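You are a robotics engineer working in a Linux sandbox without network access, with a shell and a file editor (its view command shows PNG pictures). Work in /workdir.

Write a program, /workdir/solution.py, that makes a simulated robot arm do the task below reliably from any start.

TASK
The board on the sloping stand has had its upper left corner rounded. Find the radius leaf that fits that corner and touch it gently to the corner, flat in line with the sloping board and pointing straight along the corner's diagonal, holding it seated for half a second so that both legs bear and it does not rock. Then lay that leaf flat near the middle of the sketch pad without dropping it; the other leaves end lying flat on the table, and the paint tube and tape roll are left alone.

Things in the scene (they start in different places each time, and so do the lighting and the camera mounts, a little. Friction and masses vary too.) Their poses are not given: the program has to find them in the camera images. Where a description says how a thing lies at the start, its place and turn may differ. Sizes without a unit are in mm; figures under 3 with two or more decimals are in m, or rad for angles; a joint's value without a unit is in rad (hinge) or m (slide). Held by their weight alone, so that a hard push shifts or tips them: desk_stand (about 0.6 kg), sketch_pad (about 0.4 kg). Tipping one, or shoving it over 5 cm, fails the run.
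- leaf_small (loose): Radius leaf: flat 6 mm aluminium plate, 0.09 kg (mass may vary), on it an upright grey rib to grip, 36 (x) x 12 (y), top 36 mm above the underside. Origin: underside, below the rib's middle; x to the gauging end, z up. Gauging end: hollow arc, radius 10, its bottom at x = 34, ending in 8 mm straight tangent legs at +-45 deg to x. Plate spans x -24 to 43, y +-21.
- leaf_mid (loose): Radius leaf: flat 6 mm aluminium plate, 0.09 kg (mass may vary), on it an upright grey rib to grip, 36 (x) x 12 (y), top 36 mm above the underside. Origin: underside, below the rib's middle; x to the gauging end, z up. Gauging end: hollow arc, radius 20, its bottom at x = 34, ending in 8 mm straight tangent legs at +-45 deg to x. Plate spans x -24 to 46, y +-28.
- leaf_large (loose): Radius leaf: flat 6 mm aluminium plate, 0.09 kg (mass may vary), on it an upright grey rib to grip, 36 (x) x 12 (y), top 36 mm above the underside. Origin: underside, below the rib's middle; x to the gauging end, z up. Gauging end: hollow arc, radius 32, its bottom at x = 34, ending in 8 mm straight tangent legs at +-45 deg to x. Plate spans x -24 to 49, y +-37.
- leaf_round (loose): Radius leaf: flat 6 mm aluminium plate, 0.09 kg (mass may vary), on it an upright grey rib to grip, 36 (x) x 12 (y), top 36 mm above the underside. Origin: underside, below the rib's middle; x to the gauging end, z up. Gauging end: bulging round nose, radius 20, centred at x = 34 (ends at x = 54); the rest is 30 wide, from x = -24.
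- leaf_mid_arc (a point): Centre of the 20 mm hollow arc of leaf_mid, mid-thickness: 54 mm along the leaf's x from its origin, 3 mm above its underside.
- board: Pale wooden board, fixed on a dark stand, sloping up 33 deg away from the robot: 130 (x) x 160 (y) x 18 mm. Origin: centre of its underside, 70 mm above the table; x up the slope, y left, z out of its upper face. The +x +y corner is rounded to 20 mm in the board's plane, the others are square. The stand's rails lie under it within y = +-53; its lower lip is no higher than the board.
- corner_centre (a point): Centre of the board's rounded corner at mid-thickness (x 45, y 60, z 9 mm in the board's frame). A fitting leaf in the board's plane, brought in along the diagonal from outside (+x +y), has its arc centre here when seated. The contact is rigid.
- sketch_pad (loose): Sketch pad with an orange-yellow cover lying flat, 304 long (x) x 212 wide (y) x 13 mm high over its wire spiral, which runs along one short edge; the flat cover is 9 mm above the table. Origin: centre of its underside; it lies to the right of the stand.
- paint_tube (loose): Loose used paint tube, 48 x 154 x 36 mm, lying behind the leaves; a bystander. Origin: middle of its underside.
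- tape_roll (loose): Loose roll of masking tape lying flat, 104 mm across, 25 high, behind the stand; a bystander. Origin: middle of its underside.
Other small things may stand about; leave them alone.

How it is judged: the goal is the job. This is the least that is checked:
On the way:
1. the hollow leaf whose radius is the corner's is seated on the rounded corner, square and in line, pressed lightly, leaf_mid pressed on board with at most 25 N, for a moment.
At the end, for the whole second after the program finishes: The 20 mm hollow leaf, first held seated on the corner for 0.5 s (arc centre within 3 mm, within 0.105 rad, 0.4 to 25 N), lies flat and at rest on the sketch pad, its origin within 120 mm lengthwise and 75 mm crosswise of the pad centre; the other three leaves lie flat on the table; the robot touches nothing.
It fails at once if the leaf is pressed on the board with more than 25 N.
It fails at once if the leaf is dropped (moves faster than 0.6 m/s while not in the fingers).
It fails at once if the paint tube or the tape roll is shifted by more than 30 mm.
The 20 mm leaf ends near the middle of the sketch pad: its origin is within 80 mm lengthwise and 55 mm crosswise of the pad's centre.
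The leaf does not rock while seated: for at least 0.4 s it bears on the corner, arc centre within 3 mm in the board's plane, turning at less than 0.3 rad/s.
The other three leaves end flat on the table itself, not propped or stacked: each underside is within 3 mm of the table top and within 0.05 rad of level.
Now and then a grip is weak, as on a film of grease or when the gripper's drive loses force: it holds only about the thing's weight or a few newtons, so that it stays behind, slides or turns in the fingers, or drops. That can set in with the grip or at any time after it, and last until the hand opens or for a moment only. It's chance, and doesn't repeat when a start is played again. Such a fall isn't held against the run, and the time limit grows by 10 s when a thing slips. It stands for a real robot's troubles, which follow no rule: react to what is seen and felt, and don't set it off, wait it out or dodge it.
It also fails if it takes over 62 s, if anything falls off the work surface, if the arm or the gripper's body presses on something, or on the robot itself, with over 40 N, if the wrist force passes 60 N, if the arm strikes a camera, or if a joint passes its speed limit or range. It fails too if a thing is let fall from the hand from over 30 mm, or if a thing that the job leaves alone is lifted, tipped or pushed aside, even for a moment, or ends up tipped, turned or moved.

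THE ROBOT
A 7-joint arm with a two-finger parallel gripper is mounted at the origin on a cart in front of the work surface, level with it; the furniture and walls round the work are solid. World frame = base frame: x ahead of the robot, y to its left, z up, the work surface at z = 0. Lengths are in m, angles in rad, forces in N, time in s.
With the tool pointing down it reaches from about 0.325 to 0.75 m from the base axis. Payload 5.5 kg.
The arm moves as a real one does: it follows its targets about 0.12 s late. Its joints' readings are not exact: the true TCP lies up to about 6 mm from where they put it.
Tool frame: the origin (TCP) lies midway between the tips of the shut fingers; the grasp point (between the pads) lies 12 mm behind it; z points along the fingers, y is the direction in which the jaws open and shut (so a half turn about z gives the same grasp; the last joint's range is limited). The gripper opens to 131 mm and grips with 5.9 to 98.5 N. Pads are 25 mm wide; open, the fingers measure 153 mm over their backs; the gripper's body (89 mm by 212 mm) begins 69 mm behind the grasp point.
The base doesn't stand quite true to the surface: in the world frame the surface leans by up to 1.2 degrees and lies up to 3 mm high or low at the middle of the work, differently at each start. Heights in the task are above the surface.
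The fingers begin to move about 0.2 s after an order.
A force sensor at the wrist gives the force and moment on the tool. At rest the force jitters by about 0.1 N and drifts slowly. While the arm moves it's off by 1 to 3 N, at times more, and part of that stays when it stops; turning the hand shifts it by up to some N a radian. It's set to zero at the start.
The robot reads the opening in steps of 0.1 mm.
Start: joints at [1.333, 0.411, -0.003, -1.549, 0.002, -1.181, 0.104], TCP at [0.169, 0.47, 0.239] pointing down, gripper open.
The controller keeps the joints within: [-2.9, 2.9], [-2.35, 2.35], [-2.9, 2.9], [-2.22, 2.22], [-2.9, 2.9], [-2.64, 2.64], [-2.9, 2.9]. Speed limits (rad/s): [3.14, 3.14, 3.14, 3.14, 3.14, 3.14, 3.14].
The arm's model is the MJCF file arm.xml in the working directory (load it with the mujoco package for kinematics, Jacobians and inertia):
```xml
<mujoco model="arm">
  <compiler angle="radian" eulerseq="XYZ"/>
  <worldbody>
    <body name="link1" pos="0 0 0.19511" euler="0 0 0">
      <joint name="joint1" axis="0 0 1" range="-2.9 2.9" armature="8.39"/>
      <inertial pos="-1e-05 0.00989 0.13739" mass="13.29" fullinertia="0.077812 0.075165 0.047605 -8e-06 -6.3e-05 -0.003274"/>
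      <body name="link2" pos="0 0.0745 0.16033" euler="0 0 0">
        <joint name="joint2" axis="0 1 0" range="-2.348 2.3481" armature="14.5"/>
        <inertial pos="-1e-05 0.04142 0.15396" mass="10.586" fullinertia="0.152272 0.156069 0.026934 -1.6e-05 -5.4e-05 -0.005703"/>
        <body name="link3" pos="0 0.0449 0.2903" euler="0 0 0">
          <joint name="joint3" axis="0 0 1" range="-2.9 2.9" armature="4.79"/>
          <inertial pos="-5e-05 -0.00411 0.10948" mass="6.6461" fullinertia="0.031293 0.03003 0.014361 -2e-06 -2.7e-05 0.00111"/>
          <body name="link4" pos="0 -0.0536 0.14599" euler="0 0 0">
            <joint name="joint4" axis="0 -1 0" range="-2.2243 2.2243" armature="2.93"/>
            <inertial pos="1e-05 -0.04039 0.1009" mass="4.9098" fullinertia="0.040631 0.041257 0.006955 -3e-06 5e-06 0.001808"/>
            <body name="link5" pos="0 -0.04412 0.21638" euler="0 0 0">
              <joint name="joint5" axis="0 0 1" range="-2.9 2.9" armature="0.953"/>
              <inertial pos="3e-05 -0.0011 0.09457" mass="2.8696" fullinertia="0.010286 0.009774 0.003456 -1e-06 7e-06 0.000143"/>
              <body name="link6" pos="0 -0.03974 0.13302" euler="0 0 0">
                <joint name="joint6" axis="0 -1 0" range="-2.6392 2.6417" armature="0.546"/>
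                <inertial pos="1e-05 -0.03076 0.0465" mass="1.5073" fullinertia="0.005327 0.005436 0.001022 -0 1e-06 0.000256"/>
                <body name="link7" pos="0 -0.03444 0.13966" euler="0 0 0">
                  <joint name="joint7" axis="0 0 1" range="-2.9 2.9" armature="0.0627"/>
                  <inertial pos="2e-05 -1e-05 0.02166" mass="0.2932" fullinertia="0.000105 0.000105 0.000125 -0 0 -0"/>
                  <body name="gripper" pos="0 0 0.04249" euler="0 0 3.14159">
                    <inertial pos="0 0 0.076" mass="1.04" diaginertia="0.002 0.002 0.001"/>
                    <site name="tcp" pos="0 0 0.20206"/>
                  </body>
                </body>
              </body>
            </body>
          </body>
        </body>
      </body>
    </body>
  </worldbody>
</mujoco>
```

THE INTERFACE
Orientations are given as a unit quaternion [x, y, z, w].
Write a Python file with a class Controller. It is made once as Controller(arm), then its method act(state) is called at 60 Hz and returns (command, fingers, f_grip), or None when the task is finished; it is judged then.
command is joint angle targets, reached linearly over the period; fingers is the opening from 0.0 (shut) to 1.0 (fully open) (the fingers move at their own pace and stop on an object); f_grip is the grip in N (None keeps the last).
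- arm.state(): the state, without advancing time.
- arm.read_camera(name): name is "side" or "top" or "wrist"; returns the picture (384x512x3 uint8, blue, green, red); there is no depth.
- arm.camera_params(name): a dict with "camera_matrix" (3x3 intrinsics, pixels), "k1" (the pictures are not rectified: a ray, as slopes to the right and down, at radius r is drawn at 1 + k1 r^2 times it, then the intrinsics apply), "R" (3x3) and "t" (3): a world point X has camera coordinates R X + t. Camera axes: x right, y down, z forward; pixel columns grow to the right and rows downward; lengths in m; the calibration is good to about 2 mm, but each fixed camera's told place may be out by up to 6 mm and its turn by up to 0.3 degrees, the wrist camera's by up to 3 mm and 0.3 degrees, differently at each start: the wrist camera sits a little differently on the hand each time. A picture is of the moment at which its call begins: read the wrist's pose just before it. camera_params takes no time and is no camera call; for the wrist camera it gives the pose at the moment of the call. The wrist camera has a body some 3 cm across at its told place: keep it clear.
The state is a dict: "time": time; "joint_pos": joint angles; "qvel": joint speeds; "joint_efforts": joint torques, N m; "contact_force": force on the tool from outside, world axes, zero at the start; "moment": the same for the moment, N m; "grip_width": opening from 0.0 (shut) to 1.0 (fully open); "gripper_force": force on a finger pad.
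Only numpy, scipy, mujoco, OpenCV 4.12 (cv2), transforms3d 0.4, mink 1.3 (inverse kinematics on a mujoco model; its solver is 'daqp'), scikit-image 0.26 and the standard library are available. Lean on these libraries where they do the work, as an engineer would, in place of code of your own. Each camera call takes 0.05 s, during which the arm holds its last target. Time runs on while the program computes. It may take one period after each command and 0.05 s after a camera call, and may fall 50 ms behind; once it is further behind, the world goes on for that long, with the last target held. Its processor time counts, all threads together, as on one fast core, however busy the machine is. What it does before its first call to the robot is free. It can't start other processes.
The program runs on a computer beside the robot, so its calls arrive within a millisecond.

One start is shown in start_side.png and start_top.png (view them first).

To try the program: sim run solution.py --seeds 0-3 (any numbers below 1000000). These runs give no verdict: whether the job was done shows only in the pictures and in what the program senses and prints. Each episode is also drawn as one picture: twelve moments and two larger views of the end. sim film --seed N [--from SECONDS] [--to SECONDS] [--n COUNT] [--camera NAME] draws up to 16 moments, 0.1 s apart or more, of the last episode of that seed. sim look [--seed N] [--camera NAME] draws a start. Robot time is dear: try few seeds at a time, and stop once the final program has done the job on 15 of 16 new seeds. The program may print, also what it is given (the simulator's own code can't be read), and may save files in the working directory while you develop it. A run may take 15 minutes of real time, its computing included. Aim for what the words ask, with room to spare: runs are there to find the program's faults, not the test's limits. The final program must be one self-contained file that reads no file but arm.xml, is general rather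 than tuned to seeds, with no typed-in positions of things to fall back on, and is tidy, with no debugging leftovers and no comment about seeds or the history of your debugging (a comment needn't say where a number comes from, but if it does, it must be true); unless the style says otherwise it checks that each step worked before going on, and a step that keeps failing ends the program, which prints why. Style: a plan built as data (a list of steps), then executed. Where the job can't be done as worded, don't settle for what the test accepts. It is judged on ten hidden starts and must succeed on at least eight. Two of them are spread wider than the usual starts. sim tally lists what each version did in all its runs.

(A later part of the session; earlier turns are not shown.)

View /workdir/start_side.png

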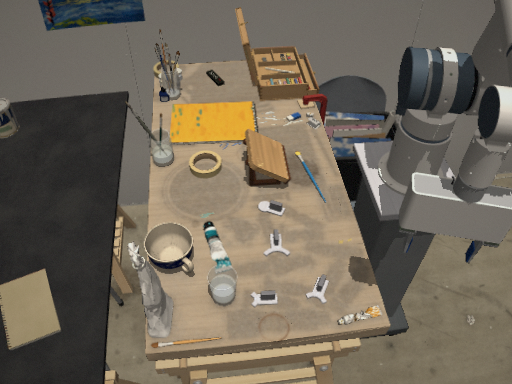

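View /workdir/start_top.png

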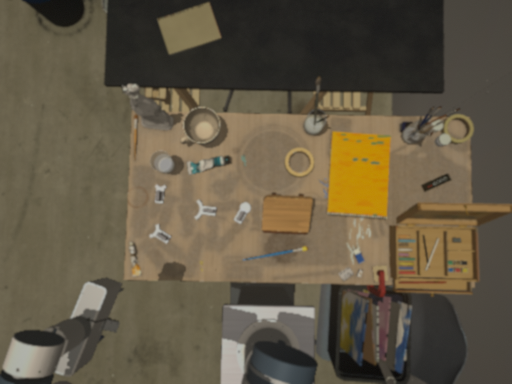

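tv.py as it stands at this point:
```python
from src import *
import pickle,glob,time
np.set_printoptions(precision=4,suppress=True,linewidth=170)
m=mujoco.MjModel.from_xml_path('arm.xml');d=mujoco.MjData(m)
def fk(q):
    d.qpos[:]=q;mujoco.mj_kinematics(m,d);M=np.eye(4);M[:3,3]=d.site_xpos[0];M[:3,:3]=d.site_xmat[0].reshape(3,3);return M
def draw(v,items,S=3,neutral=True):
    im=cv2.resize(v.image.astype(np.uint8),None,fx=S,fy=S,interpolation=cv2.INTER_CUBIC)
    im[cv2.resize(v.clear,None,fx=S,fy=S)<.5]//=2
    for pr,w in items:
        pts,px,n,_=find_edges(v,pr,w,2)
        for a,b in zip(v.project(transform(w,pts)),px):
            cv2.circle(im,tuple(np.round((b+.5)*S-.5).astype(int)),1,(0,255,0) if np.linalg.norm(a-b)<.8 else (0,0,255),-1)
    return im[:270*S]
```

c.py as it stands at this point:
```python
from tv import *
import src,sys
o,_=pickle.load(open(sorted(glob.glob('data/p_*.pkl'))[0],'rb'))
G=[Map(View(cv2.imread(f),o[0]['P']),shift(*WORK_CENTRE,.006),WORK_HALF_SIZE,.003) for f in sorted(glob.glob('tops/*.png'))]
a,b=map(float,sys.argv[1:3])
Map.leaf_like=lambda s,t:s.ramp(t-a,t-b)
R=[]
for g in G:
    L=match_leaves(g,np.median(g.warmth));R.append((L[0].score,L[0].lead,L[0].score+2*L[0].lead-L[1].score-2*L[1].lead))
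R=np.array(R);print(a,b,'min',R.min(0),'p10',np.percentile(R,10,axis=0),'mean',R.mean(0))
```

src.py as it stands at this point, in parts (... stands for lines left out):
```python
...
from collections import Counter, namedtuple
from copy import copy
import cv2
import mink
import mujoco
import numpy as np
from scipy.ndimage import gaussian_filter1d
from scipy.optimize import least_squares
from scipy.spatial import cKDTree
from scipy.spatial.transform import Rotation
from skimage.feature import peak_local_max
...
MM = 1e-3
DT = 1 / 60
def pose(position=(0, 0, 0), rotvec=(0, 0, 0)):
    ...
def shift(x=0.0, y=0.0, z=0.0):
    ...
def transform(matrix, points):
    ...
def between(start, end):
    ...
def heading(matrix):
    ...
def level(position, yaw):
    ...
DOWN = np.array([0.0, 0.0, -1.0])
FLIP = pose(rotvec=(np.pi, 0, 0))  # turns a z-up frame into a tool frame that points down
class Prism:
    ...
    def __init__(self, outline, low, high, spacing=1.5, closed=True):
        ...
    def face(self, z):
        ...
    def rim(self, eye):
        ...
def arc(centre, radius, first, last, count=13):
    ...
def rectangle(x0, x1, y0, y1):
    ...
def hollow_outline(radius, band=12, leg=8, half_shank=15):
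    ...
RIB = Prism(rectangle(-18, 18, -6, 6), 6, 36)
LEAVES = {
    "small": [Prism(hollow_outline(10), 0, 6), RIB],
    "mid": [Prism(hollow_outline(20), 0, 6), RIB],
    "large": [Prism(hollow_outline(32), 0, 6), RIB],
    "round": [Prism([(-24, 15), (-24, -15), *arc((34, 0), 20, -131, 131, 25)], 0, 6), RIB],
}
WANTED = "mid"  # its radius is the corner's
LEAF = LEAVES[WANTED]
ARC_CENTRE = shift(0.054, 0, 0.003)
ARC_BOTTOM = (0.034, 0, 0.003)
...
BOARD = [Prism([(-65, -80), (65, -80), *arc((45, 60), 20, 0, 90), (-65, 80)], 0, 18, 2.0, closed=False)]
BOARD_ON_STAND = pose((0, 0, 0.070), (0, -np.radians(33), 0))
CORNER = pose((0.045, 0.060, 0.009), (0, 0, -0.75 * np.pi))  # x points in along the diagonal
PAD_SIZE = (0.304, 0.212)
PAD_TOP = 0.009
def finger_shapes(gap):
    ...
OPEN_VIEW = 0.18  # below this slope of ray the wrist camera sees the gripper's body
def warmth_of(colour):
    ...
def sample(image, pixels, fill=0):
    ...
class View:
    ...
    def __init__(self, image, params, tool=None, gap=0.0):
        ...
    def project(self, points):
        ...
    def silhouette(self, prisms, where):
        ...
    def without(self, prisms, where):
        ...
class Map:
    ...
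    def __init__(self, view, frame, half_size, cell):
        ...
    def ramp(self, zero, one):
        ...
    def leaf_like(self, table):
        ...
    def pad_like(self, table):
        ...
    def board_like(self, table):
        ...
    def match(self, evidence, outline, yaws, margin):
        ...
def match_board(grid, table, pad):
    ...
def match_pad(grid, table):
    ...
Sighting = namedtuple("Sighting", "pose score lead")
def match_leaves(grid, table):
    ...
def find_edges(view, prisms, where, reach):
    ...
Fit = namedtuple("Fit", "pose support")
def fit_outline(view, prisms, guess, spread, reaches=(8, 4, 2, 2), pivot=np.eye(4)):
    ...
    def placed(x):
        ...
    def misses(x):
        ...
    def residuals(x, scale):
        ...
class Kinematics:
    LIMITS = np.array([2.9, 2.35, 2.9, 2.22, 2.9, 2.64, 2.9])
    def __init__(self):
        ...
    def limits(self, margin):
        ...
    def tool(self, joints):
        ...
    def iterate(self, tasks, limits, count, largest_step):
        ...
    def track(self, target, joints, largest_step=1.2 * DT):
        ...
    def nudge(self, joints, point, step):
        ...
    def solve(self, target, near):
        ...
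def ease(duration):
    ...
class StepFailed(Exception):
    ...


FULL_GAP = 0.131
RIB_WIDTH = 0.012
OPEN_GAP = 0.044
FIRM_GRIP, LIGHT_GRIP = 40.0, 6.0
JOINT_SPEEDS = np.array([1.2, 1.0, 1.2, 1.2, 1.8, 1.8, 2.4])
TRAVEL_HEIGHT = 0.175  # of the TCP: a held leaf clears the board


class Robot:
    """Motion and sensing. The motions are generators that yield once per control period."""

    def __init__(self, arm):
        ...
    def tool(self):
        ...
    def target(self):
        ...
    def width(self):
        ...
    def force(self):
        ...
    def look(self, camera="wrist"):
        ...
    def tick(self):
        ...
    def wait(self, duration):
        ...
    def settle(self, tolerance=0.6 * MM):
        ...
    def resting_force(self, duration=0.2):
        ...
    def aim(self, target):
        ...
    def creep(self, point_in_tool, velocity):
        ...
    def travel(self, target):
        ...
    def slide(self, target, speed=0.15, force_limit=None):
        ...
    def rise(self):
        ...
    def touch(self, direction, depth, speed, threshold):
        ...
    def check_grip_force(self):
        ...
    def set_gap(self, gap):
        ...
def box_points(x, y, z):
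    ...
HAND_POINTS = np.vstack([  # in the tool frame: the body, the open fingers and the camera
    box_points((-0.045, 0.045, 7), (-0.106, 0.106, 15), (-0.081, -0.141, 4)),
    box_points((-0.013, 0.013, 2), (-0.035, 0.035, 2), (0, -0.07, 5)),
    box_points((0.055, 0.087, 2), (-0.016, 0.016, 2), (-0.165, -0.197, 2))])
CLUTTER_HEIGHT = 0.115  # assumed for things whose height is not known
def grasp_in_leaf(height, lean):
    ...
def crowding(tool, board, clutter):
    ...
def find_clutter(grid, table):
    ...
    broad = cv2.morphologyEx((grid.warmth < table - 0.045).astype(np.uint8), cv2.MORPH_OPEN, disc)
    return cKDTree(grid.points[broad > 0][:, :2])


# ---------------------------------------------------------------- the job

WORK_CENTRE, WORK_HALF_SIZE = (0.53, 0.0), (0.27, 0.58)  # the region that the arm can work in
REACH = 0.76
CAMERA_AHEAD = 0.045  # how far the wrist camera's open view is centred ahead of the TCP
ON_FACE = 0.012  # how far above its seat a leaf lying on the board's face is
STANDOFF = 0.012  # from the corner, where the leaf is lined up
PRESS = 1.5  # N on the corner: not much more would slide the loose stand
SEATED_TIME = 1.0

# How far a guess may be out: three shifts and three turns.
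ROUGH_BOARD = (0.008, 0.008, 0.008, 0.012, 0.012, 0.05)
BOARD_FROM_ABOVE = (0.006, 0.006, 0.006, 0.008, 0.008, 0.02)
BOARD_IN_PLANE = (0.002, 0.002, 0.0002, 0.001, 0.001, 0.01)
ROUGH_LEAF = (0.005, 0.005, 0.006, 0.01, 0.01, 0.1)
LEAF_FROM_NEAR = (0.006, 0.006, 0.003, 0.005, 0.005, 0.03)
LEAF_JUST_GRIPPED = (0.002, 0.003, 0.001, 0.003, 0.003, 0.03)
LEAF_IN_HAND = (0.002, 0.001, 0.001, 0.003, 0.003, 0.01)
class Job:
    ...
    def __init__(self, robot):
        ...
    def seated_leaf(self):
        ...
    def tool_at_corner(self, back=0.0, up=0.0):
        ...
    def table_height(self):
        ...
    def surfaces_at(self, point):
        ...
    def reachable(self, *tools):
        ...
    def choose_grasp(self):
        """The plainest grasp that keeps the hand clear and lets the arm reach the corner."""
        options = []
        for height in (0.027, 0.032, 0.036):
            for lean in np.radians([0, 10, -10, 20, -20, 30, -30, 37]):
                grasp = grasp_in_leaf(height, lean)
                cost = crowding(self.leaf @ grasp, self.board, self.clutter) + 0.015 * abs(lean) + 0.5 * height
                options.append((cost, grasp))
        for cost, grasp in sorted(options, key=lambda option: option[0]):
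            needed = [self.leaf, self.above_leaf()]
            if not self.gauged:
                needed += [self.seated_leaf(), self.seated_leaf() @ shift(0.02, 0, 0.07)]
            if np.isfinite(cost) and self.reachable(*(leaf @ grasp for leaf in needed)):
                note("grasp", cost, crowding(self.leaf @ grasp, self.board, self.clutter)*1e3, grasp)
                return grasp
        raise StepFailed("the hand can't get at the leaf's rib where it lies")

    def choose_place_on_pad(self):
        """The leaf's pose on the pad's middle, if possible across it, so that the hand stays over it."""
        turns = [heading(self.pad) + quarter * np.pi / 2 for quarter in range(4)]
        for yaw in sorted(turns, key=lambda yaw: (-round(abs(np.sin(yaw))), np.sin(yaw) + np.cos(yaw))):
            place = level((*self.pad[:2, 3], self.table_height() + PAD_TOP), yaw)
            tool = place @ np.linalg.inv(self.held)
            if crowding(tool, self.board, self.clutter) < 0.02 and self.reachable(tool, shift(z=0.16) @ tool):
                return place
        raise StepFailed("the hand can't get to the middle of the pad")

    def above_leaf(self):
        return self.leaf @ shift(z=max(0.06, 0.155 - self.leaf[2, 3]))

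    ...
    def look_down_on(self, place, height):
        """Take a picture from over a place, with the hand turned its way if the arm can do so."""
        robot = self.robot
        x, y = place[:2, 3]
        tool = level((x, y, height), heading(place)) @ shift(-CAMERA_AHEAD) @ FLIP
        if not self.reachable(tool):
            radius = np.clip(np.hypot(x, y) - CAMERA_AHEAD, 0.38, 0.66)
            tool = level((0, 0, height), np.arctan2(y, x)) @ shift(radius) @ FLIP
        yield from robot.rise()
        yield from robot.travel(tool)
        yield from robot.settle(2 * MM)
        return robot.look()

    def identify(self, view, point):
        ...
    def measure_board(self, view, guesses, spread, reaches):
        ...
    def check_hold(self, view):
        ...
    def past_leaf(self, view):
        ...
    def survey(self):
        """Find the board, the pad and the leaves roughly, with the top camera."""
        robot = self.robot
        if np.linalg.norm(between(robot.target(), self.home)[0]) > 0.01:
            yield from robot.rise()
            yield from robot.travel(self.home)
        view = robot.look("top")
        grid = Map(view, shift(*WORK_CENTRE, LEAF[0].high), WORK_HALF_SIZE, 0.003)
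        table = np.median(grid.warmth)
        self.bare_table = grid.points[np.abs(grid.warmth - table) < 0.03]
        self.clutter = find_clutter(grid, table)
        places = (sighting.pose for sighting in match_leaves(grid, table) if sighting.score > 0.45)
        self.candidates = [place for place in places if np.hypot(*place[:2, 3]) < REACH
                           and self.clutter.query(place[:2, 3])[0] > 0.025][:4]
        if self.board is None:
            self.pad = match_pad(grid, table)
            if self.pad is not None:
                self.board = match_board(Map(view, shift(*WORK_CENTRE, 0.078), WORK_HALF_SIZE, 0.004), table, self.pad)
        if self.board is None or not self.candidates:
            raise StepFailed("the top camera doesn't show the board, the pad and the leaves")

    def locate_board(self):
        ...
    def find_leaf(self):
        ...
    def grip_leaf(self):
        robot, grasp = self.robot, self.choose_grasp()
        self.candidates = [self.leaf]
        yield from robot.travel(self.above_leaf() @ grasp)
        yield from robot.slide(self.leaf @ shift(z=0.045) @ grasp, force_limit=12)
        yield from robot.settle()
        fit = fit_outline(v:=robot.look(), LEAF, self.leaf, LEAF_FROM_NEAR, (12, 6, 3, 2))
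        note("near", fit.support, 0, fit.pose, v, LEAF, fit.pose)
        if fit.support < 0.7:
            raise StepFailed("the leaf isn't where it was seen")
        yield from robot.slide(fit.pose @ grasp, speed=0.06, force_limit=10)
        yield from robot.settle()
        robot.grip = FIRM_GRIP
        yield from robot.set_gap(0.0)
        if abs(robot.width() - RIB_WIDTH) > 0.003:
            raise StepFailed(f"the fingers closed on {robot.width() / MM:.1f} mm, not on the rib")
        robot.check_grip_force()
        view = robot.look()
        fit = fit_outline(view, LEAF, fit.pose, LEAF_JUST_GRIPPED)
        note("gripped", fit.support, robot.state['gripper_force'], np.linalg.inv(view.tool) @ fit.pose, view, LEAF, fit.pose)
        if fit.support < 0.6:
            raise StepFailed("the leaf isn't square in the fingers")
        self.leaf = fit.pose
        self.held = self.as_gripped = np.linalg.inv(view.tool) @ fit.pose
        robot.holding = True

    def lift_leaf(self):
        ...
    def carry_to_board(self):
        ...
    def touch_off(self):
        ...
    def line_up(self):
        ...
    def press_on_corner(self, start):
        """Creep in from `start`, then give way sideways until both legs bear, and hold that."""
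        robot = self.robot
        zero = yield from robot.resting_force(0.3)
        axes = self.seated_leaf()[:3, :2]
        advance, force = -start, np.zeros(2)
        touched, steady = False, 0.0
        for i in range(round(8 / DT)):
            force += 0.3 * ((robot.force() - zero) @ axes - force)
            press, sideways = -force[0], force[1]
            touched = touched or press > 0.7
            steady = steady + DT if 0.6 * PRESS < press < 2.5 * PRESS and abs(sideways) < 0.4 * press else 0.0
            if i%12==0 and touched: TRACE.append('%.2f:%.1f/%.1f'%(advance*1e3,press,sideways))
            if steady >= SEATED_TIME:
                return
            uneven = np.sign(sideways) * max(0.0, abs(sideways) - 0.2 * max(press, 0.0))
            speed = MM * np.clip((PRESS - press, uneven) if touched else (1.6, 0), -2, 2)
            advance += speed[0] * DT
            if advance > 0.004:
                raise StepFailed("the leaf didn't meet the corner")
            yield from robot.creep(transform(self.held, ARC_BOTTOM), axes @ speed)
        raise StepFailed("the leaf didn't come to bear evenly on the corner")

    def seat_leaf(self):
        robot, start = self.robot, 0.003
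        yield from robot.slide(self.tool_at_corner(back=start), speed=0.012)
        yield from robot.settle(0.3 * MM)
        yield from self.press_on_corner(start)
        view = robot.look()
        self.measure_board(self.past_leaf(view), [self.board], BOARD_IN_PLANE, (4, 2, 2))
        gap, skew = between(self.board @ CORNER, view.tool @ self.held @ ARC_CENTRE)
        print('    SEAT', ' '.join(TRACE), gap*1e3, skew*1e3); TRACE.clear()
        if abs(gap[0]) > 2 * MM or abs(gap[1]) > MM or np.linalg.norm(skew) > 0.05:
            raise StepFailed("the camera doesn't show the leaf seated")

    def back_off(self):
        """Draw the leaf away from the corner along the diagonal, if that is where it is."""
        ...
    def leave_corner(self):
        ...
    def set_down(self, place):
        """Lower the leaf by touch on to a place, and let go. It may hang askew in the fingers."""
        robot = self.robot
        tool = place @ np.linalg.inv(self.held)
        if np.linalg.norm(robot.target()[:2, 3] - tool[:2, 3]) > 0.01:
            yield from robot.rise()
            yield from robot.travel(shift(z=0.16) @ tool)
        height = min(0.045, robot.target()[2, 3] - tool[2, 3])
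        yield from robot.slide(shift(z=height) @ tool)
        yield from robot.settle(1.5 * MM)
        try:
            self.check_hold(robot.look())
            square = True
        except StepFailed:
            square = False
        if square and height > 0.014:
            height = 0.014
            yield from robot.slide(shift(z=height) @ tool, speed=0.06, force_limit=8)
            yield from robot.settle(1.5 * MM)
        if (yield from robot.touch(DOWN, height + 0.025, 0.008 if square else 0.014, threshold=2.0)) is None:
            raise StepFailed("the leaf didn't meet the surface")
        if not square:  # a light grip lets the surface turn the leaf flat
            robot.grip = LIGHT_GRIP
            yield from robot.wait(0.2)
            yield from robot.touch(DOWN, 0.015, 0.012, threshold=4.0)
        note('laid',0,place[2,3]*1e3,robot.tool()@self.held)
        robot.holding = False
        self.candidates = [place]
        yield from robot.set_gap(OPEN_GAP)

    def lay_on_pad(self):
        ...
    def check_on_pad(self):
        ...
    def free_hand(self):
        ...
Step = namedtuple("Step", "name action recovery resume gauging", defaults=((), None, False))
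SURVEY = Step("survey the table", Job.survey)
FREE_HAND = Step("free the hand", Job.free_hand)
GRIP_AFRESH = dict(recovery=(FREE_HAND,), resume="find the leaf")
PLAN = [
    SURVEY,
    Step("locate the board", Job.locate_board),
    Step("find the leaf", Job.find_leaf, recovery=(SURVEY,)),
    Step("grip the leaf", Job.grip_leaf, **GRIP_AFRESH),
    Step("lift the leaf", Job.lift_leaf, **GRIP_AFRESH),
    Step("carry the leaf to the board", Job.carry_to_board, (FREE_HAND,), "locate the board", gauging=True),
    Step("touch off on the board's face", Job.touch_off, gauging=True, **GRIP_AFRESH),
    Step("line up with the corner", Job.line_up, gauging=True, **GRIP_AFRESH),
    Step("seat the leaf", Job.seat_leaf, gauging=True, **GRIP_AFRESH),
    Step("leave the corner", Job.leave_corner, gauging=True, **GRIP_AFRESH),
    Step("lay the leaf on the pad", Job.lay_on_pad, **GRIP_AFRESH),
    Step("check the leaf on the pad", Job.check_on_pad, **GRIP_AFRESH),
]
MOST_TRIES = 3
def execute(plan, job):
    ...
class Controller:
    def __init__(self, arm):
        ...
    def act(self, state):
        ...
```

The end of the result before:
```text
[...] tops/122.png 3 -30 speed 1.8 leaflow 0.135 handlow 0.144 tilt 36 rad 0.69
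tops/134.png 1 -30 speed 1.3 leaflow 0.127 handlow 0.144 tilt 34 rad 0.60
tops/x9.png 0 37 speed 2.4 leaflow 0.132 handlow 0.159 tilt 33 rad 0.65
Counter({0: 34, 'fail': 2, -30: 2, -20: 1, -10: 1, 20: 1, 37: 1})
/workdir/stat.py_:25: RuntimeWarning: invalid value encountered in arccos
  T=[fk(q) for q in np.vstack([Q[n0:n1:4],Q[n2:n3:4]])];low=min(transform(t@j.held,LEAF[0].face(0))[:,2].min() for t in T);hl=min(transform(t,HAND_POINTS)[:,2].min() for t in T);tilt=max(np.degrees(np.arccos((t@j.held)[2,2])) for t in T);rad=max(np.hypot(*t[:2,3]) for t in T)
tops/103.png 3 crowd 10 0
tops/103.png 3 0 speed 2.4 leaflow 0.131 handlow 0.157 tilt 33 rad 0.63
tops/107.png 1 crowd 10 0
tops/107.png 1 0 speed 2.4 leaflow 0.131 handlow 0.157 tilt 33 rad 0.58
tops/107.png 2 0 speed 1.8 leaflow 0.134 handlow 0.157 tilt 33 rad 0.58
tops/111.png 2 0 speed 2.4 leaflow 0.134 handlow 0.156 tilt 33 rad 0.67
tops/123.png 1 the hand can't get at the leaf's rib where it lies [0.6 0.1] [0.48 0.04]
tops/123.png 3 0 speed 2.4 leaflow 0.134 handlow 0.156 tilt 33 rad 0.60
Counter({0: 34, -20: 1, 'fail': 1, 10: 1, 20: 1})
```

```bash
cd /workdir; cat > c.py <<'E'
from tv import *
np.set_printoptions(precision=2)
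o,_=pickle.load(open(sorted(glob.glob('data/p_*.pkl'))[0],'rb'));K=Kinematics()
for f,i in(('106',2),('114',1),('123',1)):
    v=View(cv2.imread(f'tops/{f}.png'),o[0]['P']);g=Map(v,shift(*WORK_CENTRE,.006),WORK_HALF_SIZE,.003);t=np.median(g.warmth)
    B=match_board(Map(v,shift(*WORK_CENTRE,.078),WORK_HALF_SIZE,.004),t,match_pad(g,t));C=find_clutter(g,t)
    l=[l for l in match_leaves(g,t) if l.score>.6 and 0<l.pose[1,3]<.5 and .3<l.pose[0,3]<.62][i].pose;S=B@CORNER@np.linalg.inv(ARC_CENTRE)
    print(f,l[:2,3],np.degrees(heading(l)))
    for lean in(-45,-37,-30,-20,0,20,30,37,45):
        gr=grasp_in_leaf(.036,np.radians(lean));print('  ',lean,'%.3f'%crowding(l@gr,B,C),[K.solve(x@gr,np.zeros(7)) is not None for x in(l,l@shift(z=.155),S,S@shift(.02,0,.07))])
E
python c.py
```

```text
106 [0.49 0.17] 180.0
   -45 0.000 [True, True, False, False]
   -37 0.000 [False, True, False, False]
   -30 0.000 [True, True, False, False]
   -20 0.009 [True, True, True, False]
   0 inf [True, True, True, True]
   20 inf [True, True, True, True]
   30 inf [True, True, True, True]
   37 inf [True, True, True, True]
   45 inf [True, True, True, True]
114 [0.6  0.06] 150.0
   -45 inf [True, True, True, True]
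   -37 inf [True, True, True, True]
   -30 inf [True, True, True, True]
   -20 inf [True, True, True, True]
   0 inf [True, True, True, True]
   20 inf [True, True, True, True]
   30 inf [True, True, True, True]
   37 inf [True, True, True, True]
   45 0.016 [False, False, True, True]
123 [0.6 0.1] 140.0
   -45 inf [True, True, False, False]
   -37 inf [True, True, False, False]
   -30 inf [True, True, False, False]
   -20 inf [True, True, False, False]
   0 inf [True, True, True, True]
   20 inf [True, True, True, True]
   30 inf [True, True, True, True]
   37 inf [True, True, True, True]
   45 inf [True, True, True, True]
```

```bash
cd /workdir; python - <<'E'
import re
s=open('src.py').read()
def rep(a,b):
    global s
    assert s.count(a)==1,(s.count(a),a); s=s.replace(a,b)
rep("np.radians([0, 10, -10, 20, -20, 30, -30, 37])","np.radians(np.arange(-30, 36, 5))")
rep("TRAVEL_HEIGHT = 0.175","TRAVEL_HEIGHT = 0.19")
s=s.replace("shift(z=0.16) @ tool","shift(z=CARRY_HEIGHT) @ tool")
rep("REACH = 0.76\n","REACH = 0.76\nCARRY_HEIGHT = 0.17  # of the leaf above a place where it is taken up or set down\n")
rep("max(0.06, 0.155 - self.leaf[2, 3])","max(0.06, CARRY_HEIGHT - self.leaf[2, 3])")
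rep('''        robot = self.robot
        yield from robot.slide(shift(z=0.09) @ robot.target(), speed=0.11)
        yield from robot.settle(2 * MM)
        leaf = self.identify(robot.look(), self.pad[:3, 3])
''','''        view = yield from self.look_down_on(self.leaf, TRAVEL_HEIGHT)
        leaf = self.identify(view, self.pad[:3, 3])
''')
rep("        self.candidates = [place]\n","        self.leaf, self.candidates = place, [place]\n")
rep("v:=robot.look()","robot.look()")
s=''.join(l for l in s.splitlines(True) if not re.match(r"\s*(note\(|print\('    |STEPS\.|if i%12)",l))
rep("for i in range(round(8 / DT))","for _ in range(round(8 / DT))")
rep("            if steady >= SEATED_TIME:\n                return\n","            if steady >= SEATED_TIME:\n                return press\n")
rep("        yield from self.press_on_corner(start)","        press = yield from self.press_on_corner(start)")
rep('''show the leaf seated")\n''','''show the leaf seated")
        print(f"Seated with {press:.1f} N, {np.linalg.norm(gap[:2]) / MM:.1f} mm off centre, "
              f"{np.linalg.norm(skew):.3f} rad out of line.")
''')
open('solution.py','w').write(s)
E
cat solution.py; awk 'length>118' solution.py
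```

```text
"""Seat the 20 mm radius leaf on the board's rounded corner, then lay it on the sketch pad.

The top camera gives the rough layout. The wrist camera fits the known outlines of the leaf and
the board, so that the one is placed relative to the other and calibration errors cancel. The
wrist force sensor makes the contacts. The job is the list PLAN at the end of this file.
"""
from collections import Counter, namedtuple
from copy import copy

import cv2
import mink
import mujoco
import numpy as np
from scipy.ndimage import gaussian_filter1d
from scipy.optimize import least_squares
from scipy.spatial import cKDTree
from scipy.spatial.transform import Rotation
from skimage.feature import peak_local_max

cv2.setNumThreads(1)

MM = 1e-3
DT = 1 / 60


# ---------------------------------------------------------------- poses (4x4 matrices)

def pose(position=(0, 0, 0), rotvec=(0, 0, 0)):
    matrix = np.eye(4)
    matrix[:3, :3] = Rotation.from_rotvec(rotvec).as_matrix()
    matrix[:3, 3] = position
    return matrix


def shift(x=0.0, y=0.0, z=0.0):
    return pose((x, y, z))


def transform(matrix, points):
    return np.asarray(points) @ matrix[:3, :3].T + matrix[:3, 3]


def between(start, end):
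    """Translation and rotation vector of `end` in the frame of `start`."""
    relative = np.linalg.inv(start) @ end
    return relative[:3, 3], Rotation.from_matrix(relative[:3, :3]).as_rotvec()


def heading(matrix):
    return np.arctan2(matrix[1, 0], matrix[0, 0])


def level(position, yaw):
    return pose(position, (0, 0, yaw))


DOWN = np.array([0.0, 0.0, -1.0])
FLIP = pose(rotvec=(np.pi, 0, 0))  # turns a z-up frame into a tool frame that points down


# ---------------------------------------------------------------- shapes

class Prism:
    """An anticlockwise outline extruded from `low` to `high` (mm), with samples along it.

    If not `closed`, the side from the last corner back to the first gets no samples.
    """

    def __init__(self, outline, low, high, spacing=1.5, closed=True):
        self.outline = np.asarray(outline, float) * MM
        self.low, self.high = low * MM, high * MM
        points, tangents = [], []
        for a, b in zip(self.outline[:None if closed else -1], np.roll(self.outline, -1, axis=0)):
            length = np.linalg.norm(b - a)
            count = max(1, round(length / (spacing * MM)))
            points += [a + (b - a) * (i + 0.5) / count for i in range(count)]
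            tangents += [(b - a) / length] * count
        self.points, self.tangents = np.array(points), np.array(tangents)
        self.normals = self.tangents[:, ::-1] * (1, -1)

    def face(self, z):
        return np.c_[self.outline, np.full(len(self.outline), z)]

    def rim(self, eye):
        """Points and tangents of the outline as seen from `eye`, which is above the prism."""
        wall_seen = np.sum((eye[:2] - self.points) * self.normals, axis=1) > 0
        return (np.c_[self.points, np.where(wall_seen, self.low, self.high)],
                np.c_[self.tangents, np.zeros(len(self.points))])


def arc(centre, radius, first, last, count=13):
    angles = np.radians(np.linspace(first, last, count))
    return np.asarray(centre) + radius * np.c_[np.cos(angles), np.sin(angles)]


def rectangle(x0, x1, y0, y1):
    return [(x0, y0), (x1, y0), (x1, y1), (x0, y1)]


def hollow_outline(radius, band=12, leg=8, half_shank=15):
    centre = (34 + radius, 0)
    inner = arc(centre, radius, 180, 135, 7)
    join = min(np.degrees(np.arcsin(half_shank / (radius + band))), 44)
    outer = arc(centre, radius + band, 135, 180 - join, 4)
    along_leg = leg * np.sqrt([0.5, 0.5])
    left = np.vstack([inner, inner[-1] + along_leg, outer[0] + along_leg, outer, (-24, half_shank)])
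    return np.vstack([left, left[:0:-1] * (1, -1)])


RIB = Prism(rectangle(-18, 18, -6, 6), 6, 36)
LEAVES = {
    "small": [Prism(hollow_outline(10), 0, 6), RIB],
    "mid": [Prism(hollow_outline(20), 0, 6), RIB],
    "large": [Prism(hollow_outline(32), 0, 6), RIB],
    "round": [Prism([(-24, 15), (-24, -15), *arc((34, 0), 20, -131, 131, 25)], 0, 6), RIB],
}
WANTED = "mid"  # its radius is the corner's
LEAF = LEAVES[WANTED]
ARC_CENTRE = shift(0.054, 0, 0.003)
ARC_BOTTOM = (0.034, 0, 0.003)

# The board's lower side is left unsampled because the stand's lip lies along it.
BOARD = [Prism([(-65, -80), (65, -80), *arc((45, 60), 20, 0, 90), (-65, 80)], 0, 18, 2.0, closed=False)]
BOARD_ON_STAND = pose((0, 0, 0.070), (0, -np.radians(33), 0))
CORNER = pose((0.045, 0.060, 0.009), (0, 0, -0.75 * np.pi))  # x points in along the diagonal
PAD_SIZE = (0.304, 0.212)
PAD_TOP = 0.009


def finger_shapes(gap):
    """Boxes round the fingers, in the tool frame."""
    half = gap / MM / 2
    return [Prism(rectangle(-13, 13, y, y + 13), -75, 0, spacing=50) for y in (half - 1, -half - 12)]


# ---------------------------------------------------------------- vision

OPEN_VIEW = 0.18  # below this slope of ray the wrist camera sees the gripper's body


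def warmth_of(colour):
    """Yellow against blue: the same in light and shadow, and rising from leaf to table, board, pad.

    Green counts for more than red, which is the first to saturate in strong light.
    """
    blue, green, red = np.moveaxis(colour, -1, 0)
    return 0.3 * (red - blue) / (red + blue + 4) + 1.2 * (green - blue) / (green + blue + 4)


def sample(image, pixels, fill=0):
    pixels = pixels.astype(np.float32)
    return cv2.remap(image, pixels[..., 0], pixels[..., 1], cv2.INTER_LINEAR, borderValue=fill)


class View:
    """A picture with its calibration and a mask of the pixels that the hand doesn't hide."""

    def __init__(self, image, params, tool=None, gap=0.0):
        self.image = image.astype(np.float32)
        self.warmth = warmth_of(self.image)
        self.matrix, self.k1 = np.asarray(params["camera_matrix"]), params["k1"]
        self.rotation, self.offset = np.asarray(params["R"]), np.asarray(params["t"])
        self.eye = -self.rotation.T @ self.offset
        self.tool = tool
        self.clear = np.ones(image.shape[:2], np.float32)
        if tool is not None:
            self.clear[int(self.matrix[1, 2] + OPEN_VIEW * self.matrix[1, 1]):] = 0
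            self.clear = self.without(finger_shapes(gap), tool).clear

    def project(self, points):
        local = points @ self.rotation.T + self.offset
        slopes = local[..., :2] / local[..., 2:]
        slopes = slopes * (1 + self.k1 * np.minimum(np.sum(slopes ** 2, axis=-1, keepdims=True), 2))
        return slopes * np.diag(self.matrix)[:2] + self.matrix[:2, 2]

    def silhouette(self, prisms, where):
        mask = np.zeros(self.clear.shape, np.uint8)
        for prism in prisms:
            for z in np.linspace(prism.low, prism.high, 8):
                corners = self.project(transform(where, prism.face(z)))
                cv2.fillPoly(mask, [np.round(corners * 16).astype(np.int32)], 1, shift=4)
        return mask

    def without(self, prisms, where):
        """This view with a thing masked out."""
        view = copy(self)
        view.clear = self.clear * (cv2.dilate(self.silhouette(prisms, where), np.ones((3, 3))) == 0)
        return view


class Map:
    """A view's warmth on a plane, as a grid about the origin of `frame`; rows run along its x."""

    def __init__(self, view, frame, half_size, cell):
        self.frame, self.cell = frame, cell
        x, y = (np.arange(-round(half / cell), round(half / cell) + 1) * cell for half in half_size)
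        self.points = transform(frame, np.stack(np.meshgrid(x, y, 0, indexing="ij"), -1)[:, :, 0])
        pixels = view.project(self.points)
        self.seen = sample(view.clear, pixels) > 0.99
        self.warmth = sample(view.warmth, pixels)

    def ramp(self, zero, one):
        return (np.clip((self.warmth - zero) / (one - zero), 0, 1) * self.seen).astype(np.float32)

    def leaf_like(self, table):
        return self.ramp(table - 0.06, table - 0.135)

    def pad_like(self, table):
        return self.ramp(table + 0.32, table + 0.38)

    def board_like(self, table):
        return self.ramp(table + 0.03, table + 0.10) * (1 - self.pad_like(table))

    def match(self, evidence, outline, yaws, margin):
        """For each cell, the best correlation of the outline set there, and the yaw that gives it."""
        reach = int((np.linalg.norm(outline, axis=1).max() + margin) / self.cell)
        padded = cv2.copyMakeBorder(evidence, *[reach] * 4, cv2.BORDER_CONSTANT, value=0)
        ring = cv2.getStructuringElement(cv2.MORPH_ELLIPSE, (2 * round(margin / self.cell) + 1,) * 2)
        scores = []
        for yaw in yaws:
            corners = (outline @ level((0, 0, 0), yaw)[:2, :2].T / self.cell + reach + 0.5) * 4 - 0.5
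            fine = np.zeros((8 * reach + 4,) * 2, np.float32)
            cv2.fillPoly(fine, [np.round(corners[:, ::-1]).astype(np.int32)], 1)
            inside = cv2.resize(fine, None, fx=0.25, fy=0.25, interpolation=cv2.INTER_AREA)
            outside = cv2.dilate(inside, ring) - inside
            template = inside / inside.sum() - outside / outside.sum()
            scores.append(cv2.matchTemplate(padded, template, cv2.TM_CCORR))
        return np.max(scores, axis=0), np.asarray(yaws)[np.argmax(scores, axis=0)]


def match_board(grid, table, pad):
    """The board's rough pose in a level map at its height, to the left of the pad, or None."""
    outline = np.array(rectangle(-72, 58, -81, 81)) * MM  # as seen from above, with the stand's lip
    score, yaw = grid.match(grid.board_like(table), outline, np.radians(np.arange(-42, 43, 3)), 0.016)
    score[grid.points[..., 1] < pad[1, 3]] = 0
    best = np.unravel_index(score.argmax(), score.shape)
    if score[best] < 0.45:
        return None
    return level((*grid.points[best][:2], 0), yaw[best]) @ BOARD_ON_STAND


def match_pad(grid, table):
    """The pad's pose in a level map at its height, x along its length, or None."""
    mask = (grid.pad_like(table) > 0.5).astype(np.uint8)
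    contours, _ = cv2.findContours(mask, cv2.RETR_EXTERNAL, cv2.CHAIN_APPROX_SIMPLE)
    if not contours:
        return None
    cells = max(contours, key=cv2.contourArea)[:, 0]
    centre, size, angle = cv2.minAreaRect(grid.points[cells[:, 1], cells[:, 0], :2].astype(np.float32))
    if np.abs(np.sort(size)[::-1] - PAD_SIZE).max() > 0.04:
        return None
    return level((*centre, PAD_TOP), np.radians(angle + (90 if size[1] > size[0] else 0)))


Sighting = namedtuple("Sighting", "pose score lead")


def match_leaves(grid, table):
    """Leaf-like things in a map at plate height, the likeliest to be the wanted leaf first.

    `lead` is by how much the wanted leaf's outline matches better than any other leaf's.
    """
    evidence, yaws = grid.leaf_like(table), np.radians(np.arange(0, 360, 10))
    matches = {name: grid.match(evidence, shape[0].outline, yaws, 0.008) for name, shape in LEAVES.items()}
    score, yaw = matches.pop(WANTED)
    near = np.ones((2 * round(0.016 / grid.cell) + 1,) * 2, np.uint8)
    rival = cv2.dilate(np.max([other for other, _ in matches.values()], axis=0), near)
    peaks = peak_local_max(score, round(0.03 / grid.cell), threshold_abs=0.35, exclude_border=False)
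    found = []
    for cell in map(tuple, peaks):
        where = grid.frame @ pose((0, 0, -LEAF[0].high), (0, 0, yaw[cell]))
        where[:3, 3] += grid.points[cell] - grid.frame[:3, 3]
        found.append(Sighting(where, score[cell], score[cell] - rival[cell]))
    return sorted(found, key=lambda sighting: -(sighting.score + 2 * sighting.lead))


def find_edges(view, prisms, where, reach):
    """Search `reach` pixels across the expected outline for the thing's edge.

    Returns model points, the edge pixels found for them, the outline's normals there, and how many
    points were searched.
    """
    eye = transform(np.linalg.inv(where), view.eye)
    points, tangents = (np.vstack(part) for part in zip(*(prism.rim(eye) for prism in prisms)))
    pixels = view.project(transform(where, points))
    along = view.project(transform(where, points + MM * tangents)) - pixels
    normals = along[:, ::-1] * (-1, 1) / np.linalg.norm(along, axis=1, keepdims=True)
    step, side = 0.25, 10
    offsets = np.arange(-reach / step - side, reach / step + side + 1) * step
    lines = pixels[:, None] + offsets[:, None] * normals[:, None]
    silhouette = view.silhouette(prisms, where)
    covered = sample(silhouette, (pixels + 2.5 * normals)[None])[0] > 0
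    keep = ~covered & (sample(view.clear, lines)[:, np.abs(offsets) <= 3].min(axis=1) > 0.99)
    body = view.warmth[(silhouette > 0) & (view.clear > 0)]
    if not keep.any() or not body.size:
        return points[:0], pixels[:0], normals[:0], 0
    points, pixels, normals, lines = points[keep], pixels[keep], normals[keep], lines[keep]

    # The edge is where the warmth departs from the thing's own; a change of brightness helps a little.
    colours = sample(view.image, lines)
    unlike = np.minimum(np.abs(warmth_of(colours) - np.median(body)), 0.18)
    departing, brightening = (gaussian_filter1d(profile, 3, axis=1, order=1) / step
                              for profile in (unlike, np.log(colours.sum(axis=2) + 10)))
    change = np.maximum(departing, 0) + 0.05 * np.abs(brightening)
    change *= sample(view.clear, lines) > 0.99
    best = side + np.argmax((change * np.exp(-0.5 * (offsets / reach) ** 2))[:, side:-side], axis=1)
    rows = np.arange(len(points))

    # Colours mix linearly across the blurred edge: find where the mixture is half and half.
    window = colours[rows[:, None], best[:, None] + np.arange(-side, side + 1)]
    inner, outer = window[:, :2].mean(axis=1), window[:, -2:].mean(axis=1)
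    axis = outer - inner
    # Where the hues differ, ignore brightness, so that the thing's shaded walls count as the thing.
    by_hue = np.abs(warmth_of(outer) - warmth_of(inner)) > 0.05
    axis -= inner * (by_hue * np.sum(axis * inner, axis=1) / (np.sum(inner ** 2, axis=1) + 1))[:, None]
    mixture = np.einsum("nkc,nc->nk", window - inner[:, None], axis)
    mixture /= np.sum((outer - inner) * axis, axis=1, keepdims=True) + 1e-6
    offset = offsets[best] + (0.5 - np.clip(mixture, 0, 1)).sum(axis=1) * step
    good = change[rows, best] > 0.012
    return points[good], (pixels + offset[:, None] * normals)[good], normals[good], len(points)


Fit = namedtuple("Fit", "pose support")


def fit_outline(view, prisms, guess, spread, reaches=(8, 4, 2, 2), pivot=np.eye(4)):
    """Refine a pose so that the outline lies on the picture's edges, searching ever more narrowly.

    `spread` is how far the guess may be out, as three shifts and three turns in the frame `pivot`
    of the thing. `support` is the share of the visible outline that ends up on an edge.
    """
    spread = np.append(spread, 0.3)  # the last unknown is an all-round swelling, in pixels
    before, after = guess @ pivot, np.linalg.inv(pivot)

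    def placed(x):
        return before @ pose(x[:3] * spread[:3], x[3:6] * spread[3:6]) @ after
< truncated lines 337-702 >
...t):
        """The pose of the wanted leaf if it lies flat near a point, else None."""
        for surface in self.surfaces_at(point):
            grid = Map(view, surface @ shift(z=LEAF[0].high), (0.10, 0.10), 0.0015)
            for sighting in match_leaves(grid, self.table_warmth)[:2]:
                fits = {name: fit_outline(view, shape, sighting.pose, ROUGH_LEAF) for name, shape in LEAVES.items()}
                fit = fits.pop(WANTED)
                if fit.support > max(0.78, *(other.support for other in fits.values())):
                    return fit.pose
        return None

    def measure_board(self, view, guesses, spread, reaches):
        fits = [fit_outline(view, BOARD, guess, spread, reaches, pivot=CORNER) for guess in guesses]
        upright = [fit for fit in fits if (fit.pose @ np.linalg.inv(BOARD_ON_STAND))[2, 2] > np.cos(0.05)]
        fit = max(upright, key=lambda fit: fit.support, default=Fit(self.board, 0.0))
        if fit.support < 0.65:
            raise StepFailed("the board's outline doesn't fit the picture")
        self.board = fit.pose

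    def check_hold(self, view):
        """Measure the leaf in the fingers, and check that it still sits as it was gripped."""
        fit = fit_outline(view, LEAF, view.tool @ self.held, LEAF_IN_HAND)
        legs = transform(ARC_CENTRE, [(-0.01, -0.025, 0), (-0.01, 0.025, 0)])
        now, then = (view.project(transform(leaf, legs)) for leaf in (fit.pose, view.tool @ self.as_gripped))
        if fit.support < 0.4 or np.linalg.norm(now - then, axis=1).max() > 1.5:
            raise StepFailed("the leaf has moved in the fingers")
        self.held = np.linalg.inv(view.tool) @ fit.pose

    def past_leaf(self, view):
        return view.without(LEAF, view.tool @ self.held)

    # ---- the steps

    def survey(self):
        """Find the board, the pad and the leaves roughly, with the top camera."""
        robot = self.robot
        if np.linalg.norm(between(robot.target(), self.home)[0]) > 0.01:
            yield from robot.rise()
            yield from robot.travel(self.home)
        view = robot.look("top")
        grid = Map(view, shift(*WORK_CENTRE, LEAF[0].high), WORK_HALF_SIZE, 0.003)
        table = np.median(grid.warmth)
        self.bare_table = grid.points[np.abs(grid.warmth - table) < 0.03]
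        self.clutter = find_clutter(grid, table)
        places = (sighting.pose for sighting in match_leaves(grid, table) if sighting.score > 0.45)
        self.candidates = [place for place in places if np.hypot(*place[:2, 3]) < REACH
                           and self.clutter.query(place[:2, 3])[0] > 0.025][:4]
        if self.board is None:
            self.pad = match_pad(grid, table)
            if self.pad is not None:
                self.board = match_board(Map(view, shift(*WORK_CENTRE, 0.078), WORK_HALF_SIZE, 0.004), table, self.pad)
        if self.board is None or not self.candidates:
            raise StepFailed("the top camera doesn't show the board, the pad and the leaves")

    def locate_board(self):
        self.robot.gap = OPEN_GAP
        view = yield from self.look_down_on(shift(-0.02) @ self.board, 0.23)
        pixels = view.project(self.bare_table[::7])[None]
        self.table_warmth = np.median(sample(view.warmth, pixels)[sample(view.clear, pixels) > 0.99])
        grid = Map(view, shift(*self.board[:2, 3], 0.078), (0.12, 0.13), 0.002)
        guess = match_board(grid, self.table_warmth, self.pad)
        if guess is None:
            raise StepFailed("the wrist camera doesn't show the board")
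        # Several starts, because the stand's feet show beyond the upper side and can pass for it.
        self.measure_board(view, [shift(x) @ guess for x in np.linspace(-0.016, 0.016, 5)], ROUGH_BOARD, (8, 5, 3, 2))

    def find_leaf(self):
        """Look at each candidate in turn until one has the outline of the leaf that fits."""
        for place in self.candidates:
            view = yield from self.look_down_on(place, TRAVEL_HEIGHT)
            leaf = self.identify(view, place[:3, 3])
            if leaf is not None:
                self.leaf = leaf
                return
        raise StepFailed("the leaf that fits isn't to be seen lying flat")

    def grip_leaf(self):
        robot, grasp = self.robot, self.choose_grasp()
        self.candidates = [self.leaf]
        yield from robot.travel(self.above_leaf() @ grasp)
        yield from robot.slide(self.leaf @ shift(z=0.045) @ grasp, force_limit=12)
        yield from robot.settle()
        fit = fit_outline(robot.look(), LEAF, self.leaf, LEAF_FROM_NEAR, (12, 6, 3, 2))
        if fit.support < 0.7:
            raise StepFailed("the leaf isn't where it was seen")
        yield from robot.slide(fit.pose @ grasp, speed=0.06, force_limit=10)
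        yield from robot.settle()
        robot.grip = FIRM_GRIP
        yield from robot.set_gap(0.0)
        if abs(robot.width() - RIB_WIDTH) > 0.003:
            raise StepFailed(f"the fingers closed on {robot.width() / MM:.1f} mm, not on the rib")
        robot.check_grip_force()
        view = robot.look()
        fit = fit_outline(view, LEAF, fit.pose, LEAF_JUST_GRIPPED)
        if fit.support < 0.6:
            raise StepFailed("the leaf isn't square in the fingers")
        self.leaf = fit.pose
        self.held = self.as_gripped = np.linalg.inv(view.tool) @ fit.pose
        robot.holding = True

    def lift_leaf(self):
        robot = self.robot
        yield from robot.slide(shift(z=0.02) @ robot.target(), speed=0.04)
        yield from robot.wait(0.15)
        self.check_hold(robot.look())
        robot.check_grip_force()
        yield from robot.rise()

    def carry_to_board(self):
        """Bring the leaf over the corner, parallel to the board, and measure the board from there."""
        robot = self.robot
        yield from robot.travel(self.tool_at_corner(back=-0.02, up=0.07))
        yield from robot.settle()
        view = robot.look()
        self.check_hold(view)
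        self.measure_board(self.past_leaf(view), [self.board], BOARD_FROM_ABOVE, (12, 6, 3, 2))

    def touch_off(self):
        """Touch the leaf lightly on the board's face: the camera judges depth to some mm only."""
        robot = self.robot
        yield from robot.slide(self.tool_at_corner(back=-0.008, up=ON_FACE + 0.009), speed=0.06, force_limit=8)
        yield from robot.settle()
        robot.check_grip_force()
        tool = yield from robot.touch(-self.board[:3, 2], 0.015, 0.0035, threshold=1.1)
        if tool is None:
            raise StepFailed("the leaf didn't meet the board's face")
        error = between(self.seated_leaf(), tool @ self.held)[0][2] - ON_FACE
        self.board = self.board @ shift(z=error)
        yield from robot.slide(self.tool_at_corner(back=-0.008, up=ON_FACE + 0.005), speed=0.01)

    def line_up(self):
        """Bring the leaf into the board's plane just off the corner, and measure the corner from there."""
        robot = self.robot
        yield from robot.slide(self.tool_at_corner(back=STANDOFF, up=ON_FACE + 0.005), speed=0.03)
        yield from robot.slide(self.tool_at_corner(back=STANDOFF), speed=0.025, force_limit=8)
        yield from robot.settle(0.3 * MM)
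        view = robot.look()
        self.check_hold(view)
        self.measure_board(self.past_leaf(view), [self.board], BOARD_IN_PLANE, (4, 2, 2))

    def press_on_corner(self, start):
        """Creep in from `start`, then give way sideways until both legs bear, and hold that."""
        robot = self.robot
        zero = yield from robot.resting_force(0.3)
        axes = self.seated_leaf()[:3, :2]
        advance, force = -start, np.zeros(2)
        touched, steady = False, 0.0
        for _ in range(round(8 / DT)):
            force += 0.3 * ((robot.force() - zero) @ axes - force)
            press, sideways = -force[0], force[1]
            touched = touched or press > 0.7
            steady = steady + DT if 0.6 * PRESS < press < 2.5 * PRESS and abs(sideways) < 0.4 * press else 0.0
            if steady >= SEATED_TIME:
                return press
            uneven = np.sign(sideways) * max(0.0, abs(sideways) - 0.2 * max(press, 0.0))
            speed = MM * np.clip((PRESS - press, uneven) if touched else (1.6, 0), -2, 2)
            advance += speed[0] * DT
            if advance > 0.004:
                raise StepFailed("the leaf didn't meet the corner")
            yield from robot.creep(transform(self.held, ARC_BOTTOM), axes @ speed)
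        raise StepFailed("the leaf didn't come to bear evenly on the corner")

    def seat_leaf(self):
        robot, start = self.robot, 0.003
        yield from robot.slide(self.tool_at_corner(back=start), speed=0.012)
        yield from robot.settle(0.3 * MM)
        press = yield from self.press_on_corner(start)
        view = robot.look()
        self.measure_board(self.past_leaf(view), [self.board], BOARD_IN_PLANE, (4, 2, 2))
        gap, skew = between(self.board @ CORNER, view.tool @ self.held @ ARC_CENTRE)
        if abs(gap[0]) > 2 * MM or abs(gap[1]) > MM or np.linalg.norm(skew) > 0.05:
            raise StepFailed("the camera doesn't show the leaf seated")
        print(f"Seated with {press:.1f} N, {np.linalg.norm(gap[:2]) / MM:.1f} mm off centre, "
              f"{np.linalg.norm(skew):.3f} rad out of line.")

    def back_off(self):
        """Draw the leaf away from the corner along the diagonal, if that is where it is."""
        robot = self.robot
        offset = between(self.seated_leaf(), robot.target() @ self.held)[0]
        if np.linalg.norm(offset) < 0.03 and offset[0] > -0.01:
            for _ in range(round(0.6 / DT)):
                yield from robot.creep(transform(self.held, ARC_BOTTOM), -0.008 * self.seated_leaf()[:3, 0])
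            yield from robot.slide(self.tool_at_corner(back=0.016, up=offset[2]), speed=0.022)

    def leave_corner(self):
        """The seating counts only if the leaf is then seen not to have given way in the fingers."""
        yield from self.back_off()
        self.check_hold(self.robot.look())
        self.gauged = True

    def set_down(self, place):
        """Lower the leaf by touch on to a place, and let go. It may hang askew in the fingers."""
        robot = self.robot
        tool = place @ np.linalg.inv(self.held)
        if np.linalg.norm(robot.target()[:2, 3] - tool[:2, 3]) > 0.01:
            yield from robot.rise()
            yield from robot.travel(shift(z=CARRY_HEIGHT) @ tool)
        height = min(0.045, robot.target()[2, 3] - tool[2, 3])
        yield from robot.slide(shift(z=height) @ tool)
        yield from robot.settle(1.5 * MM)
        try:
            self.check_hold(robot.look())
            square = True
        except StepFailed:
            square = False
        if square and height > 0.014:
            height = 0.014
            yield from robot.slide(shift(z=height) @ tool, speed=0.06, force_limit=8)
            yield from robot.settle(1.5 * MM)
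        if (yield from robot.touch(DOWN, height + 0.025, 0.008 if square else 0.014, threshold=2.0)) is None:
            raise StepFailed("the leaf didn't meet the surface")
        if not square:  # a light grip lets the surface turn the leaf flat
            robot.grip = LIGHT_GRIP
            yield from robot.wait(0.2)
            yield from robot.touch(DOWN, 0.015, 0.012, threshold=4.0)
        robot.holding = False
        self.leaf, self.candidates = place, [place]
        yield from robot.set_gap(OPEN_GAP)

    def lay_on_pad(self):
        yield from self.set_down(self.choose_place_on_pad())

    def check_on_pad(self):
        view = yield from self.look_down_on(self.leaf, TRAVEL_HEIGHT)
        leaf = self.identify(view, self.pad[:3, 3])
        if leaf is None or np.linalg.norm(leaf[:2, 3] - self.pad[:2, 3]) > 0.03:
            raise StepFailed("the leaf isn't lying flat near the middle of the pad")

    def free_hand(self):
        """After a failure: put the leaf down if it's still held, and note where to look for it."""
        robot = self.robot
        if self.held is not None:
            yield from self.back_off()
        if robot.holding:
            yield from self.lay_on_pad() if self.gauged else self.set_down(self.leaf)
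        elif robot.lost_at is not None:
            self.candidates, robot.lost_at = [robot.lost_at], None
        yield from robot.set_gap(OPEN_GAP)


# ---------------------------------------------------------------- the plan

# `recovery`: the steps to do after a failure, before the plan is taken up again at `resume`.
Step = namedtuple("Step", "name action recovery resume gauging", defaults=((), None, False))

SURVEY = Step("survey the table", Job.survey)
FREE_HAND = Step("free the hand", Job.free_hand)
GRIP_AFRESH = dict(recovery=(FREE_HAND,), resume="find the leaf")

PLAN = [
    SURVEY,
    Step("locate the board", Job.locate_board),
    Step("find the leaf", Job.find_leaf, recovery=(SURVEY,)),
    Step("grip the leaf", Job.grip_leaf, **GRIP_AFRESH),
    Step("lift the leaf", Job.lift_leaf, **GRIP_AFRESH),
    Step("carry the leaf to the board", Job.carry_to_board, (FREE_HAND,), "locate the board", gauging=True),
    Step("touch off on the board's face", Job.touch_off, gauging=True, **GRIP_AFRESH),
    Step("line up with the corner", Job.line_up, gauging=True, **GRIP_AFRESH),
    Step("seat the leaf", Job.seat_leaf, gauging=True, **GRIP_AFRESH),
    Step("leave the corner", Job.leave_corner, gauging=True, **GRIP_AFRESH),
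    Step("lay the leaf on the pad", Job.lay_on_pad, **GRIP_AFRESH),
    Step("check the leaf on the pad", Job.check_on_pad, **GRIP_AFRESH),
]
MOST_TRIES = 3


def execute(plan, job):
    """Do the steps in order, recovering from failures until one step has failed too often."""
    names = [step.name for step in plan]
    pending, failures = list(plan), Counter()
    while pending:
        step = pending.pop(0)
        if step.gauging and job.gauged:
            continue
        try:
            yield from step.action(job)
        except StepFailed as failure:
            failures[step.name] += 1
            print(f"{job.robot.state['time']:.1f} s: '{step.name}' failed: {failure}")
            if failures[step.name] == MOST_TRIES:
                print(f"Stopping: '{step.name}' has failed {MOST_TRIES} times.")
                return
            rest = plan[names.index(step.resume):] if step.resume else [step, *pending]
            pending = [*step.recovery, *rest]
    print("Done: the leaf was seated on the corner and lies on the pad.")


class Controller:
    def __init__(self, arm):
        self.robot = Robot(arm)
        self.running = execute(PLAN, Job(self.robot))

    def act(self, state):
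        self.robot.state = state
        try:
            next(self.running)
        except StopIteration:
            return None
        return self.robot.joints, self.robot.gap / FULL_GAP, self.robot.grip
                self.board = match_board(Map(view, shift(*WORK_CENTRE, 0.078), WORK_HALF_SIZE, 0.004), table, self.pad)
```

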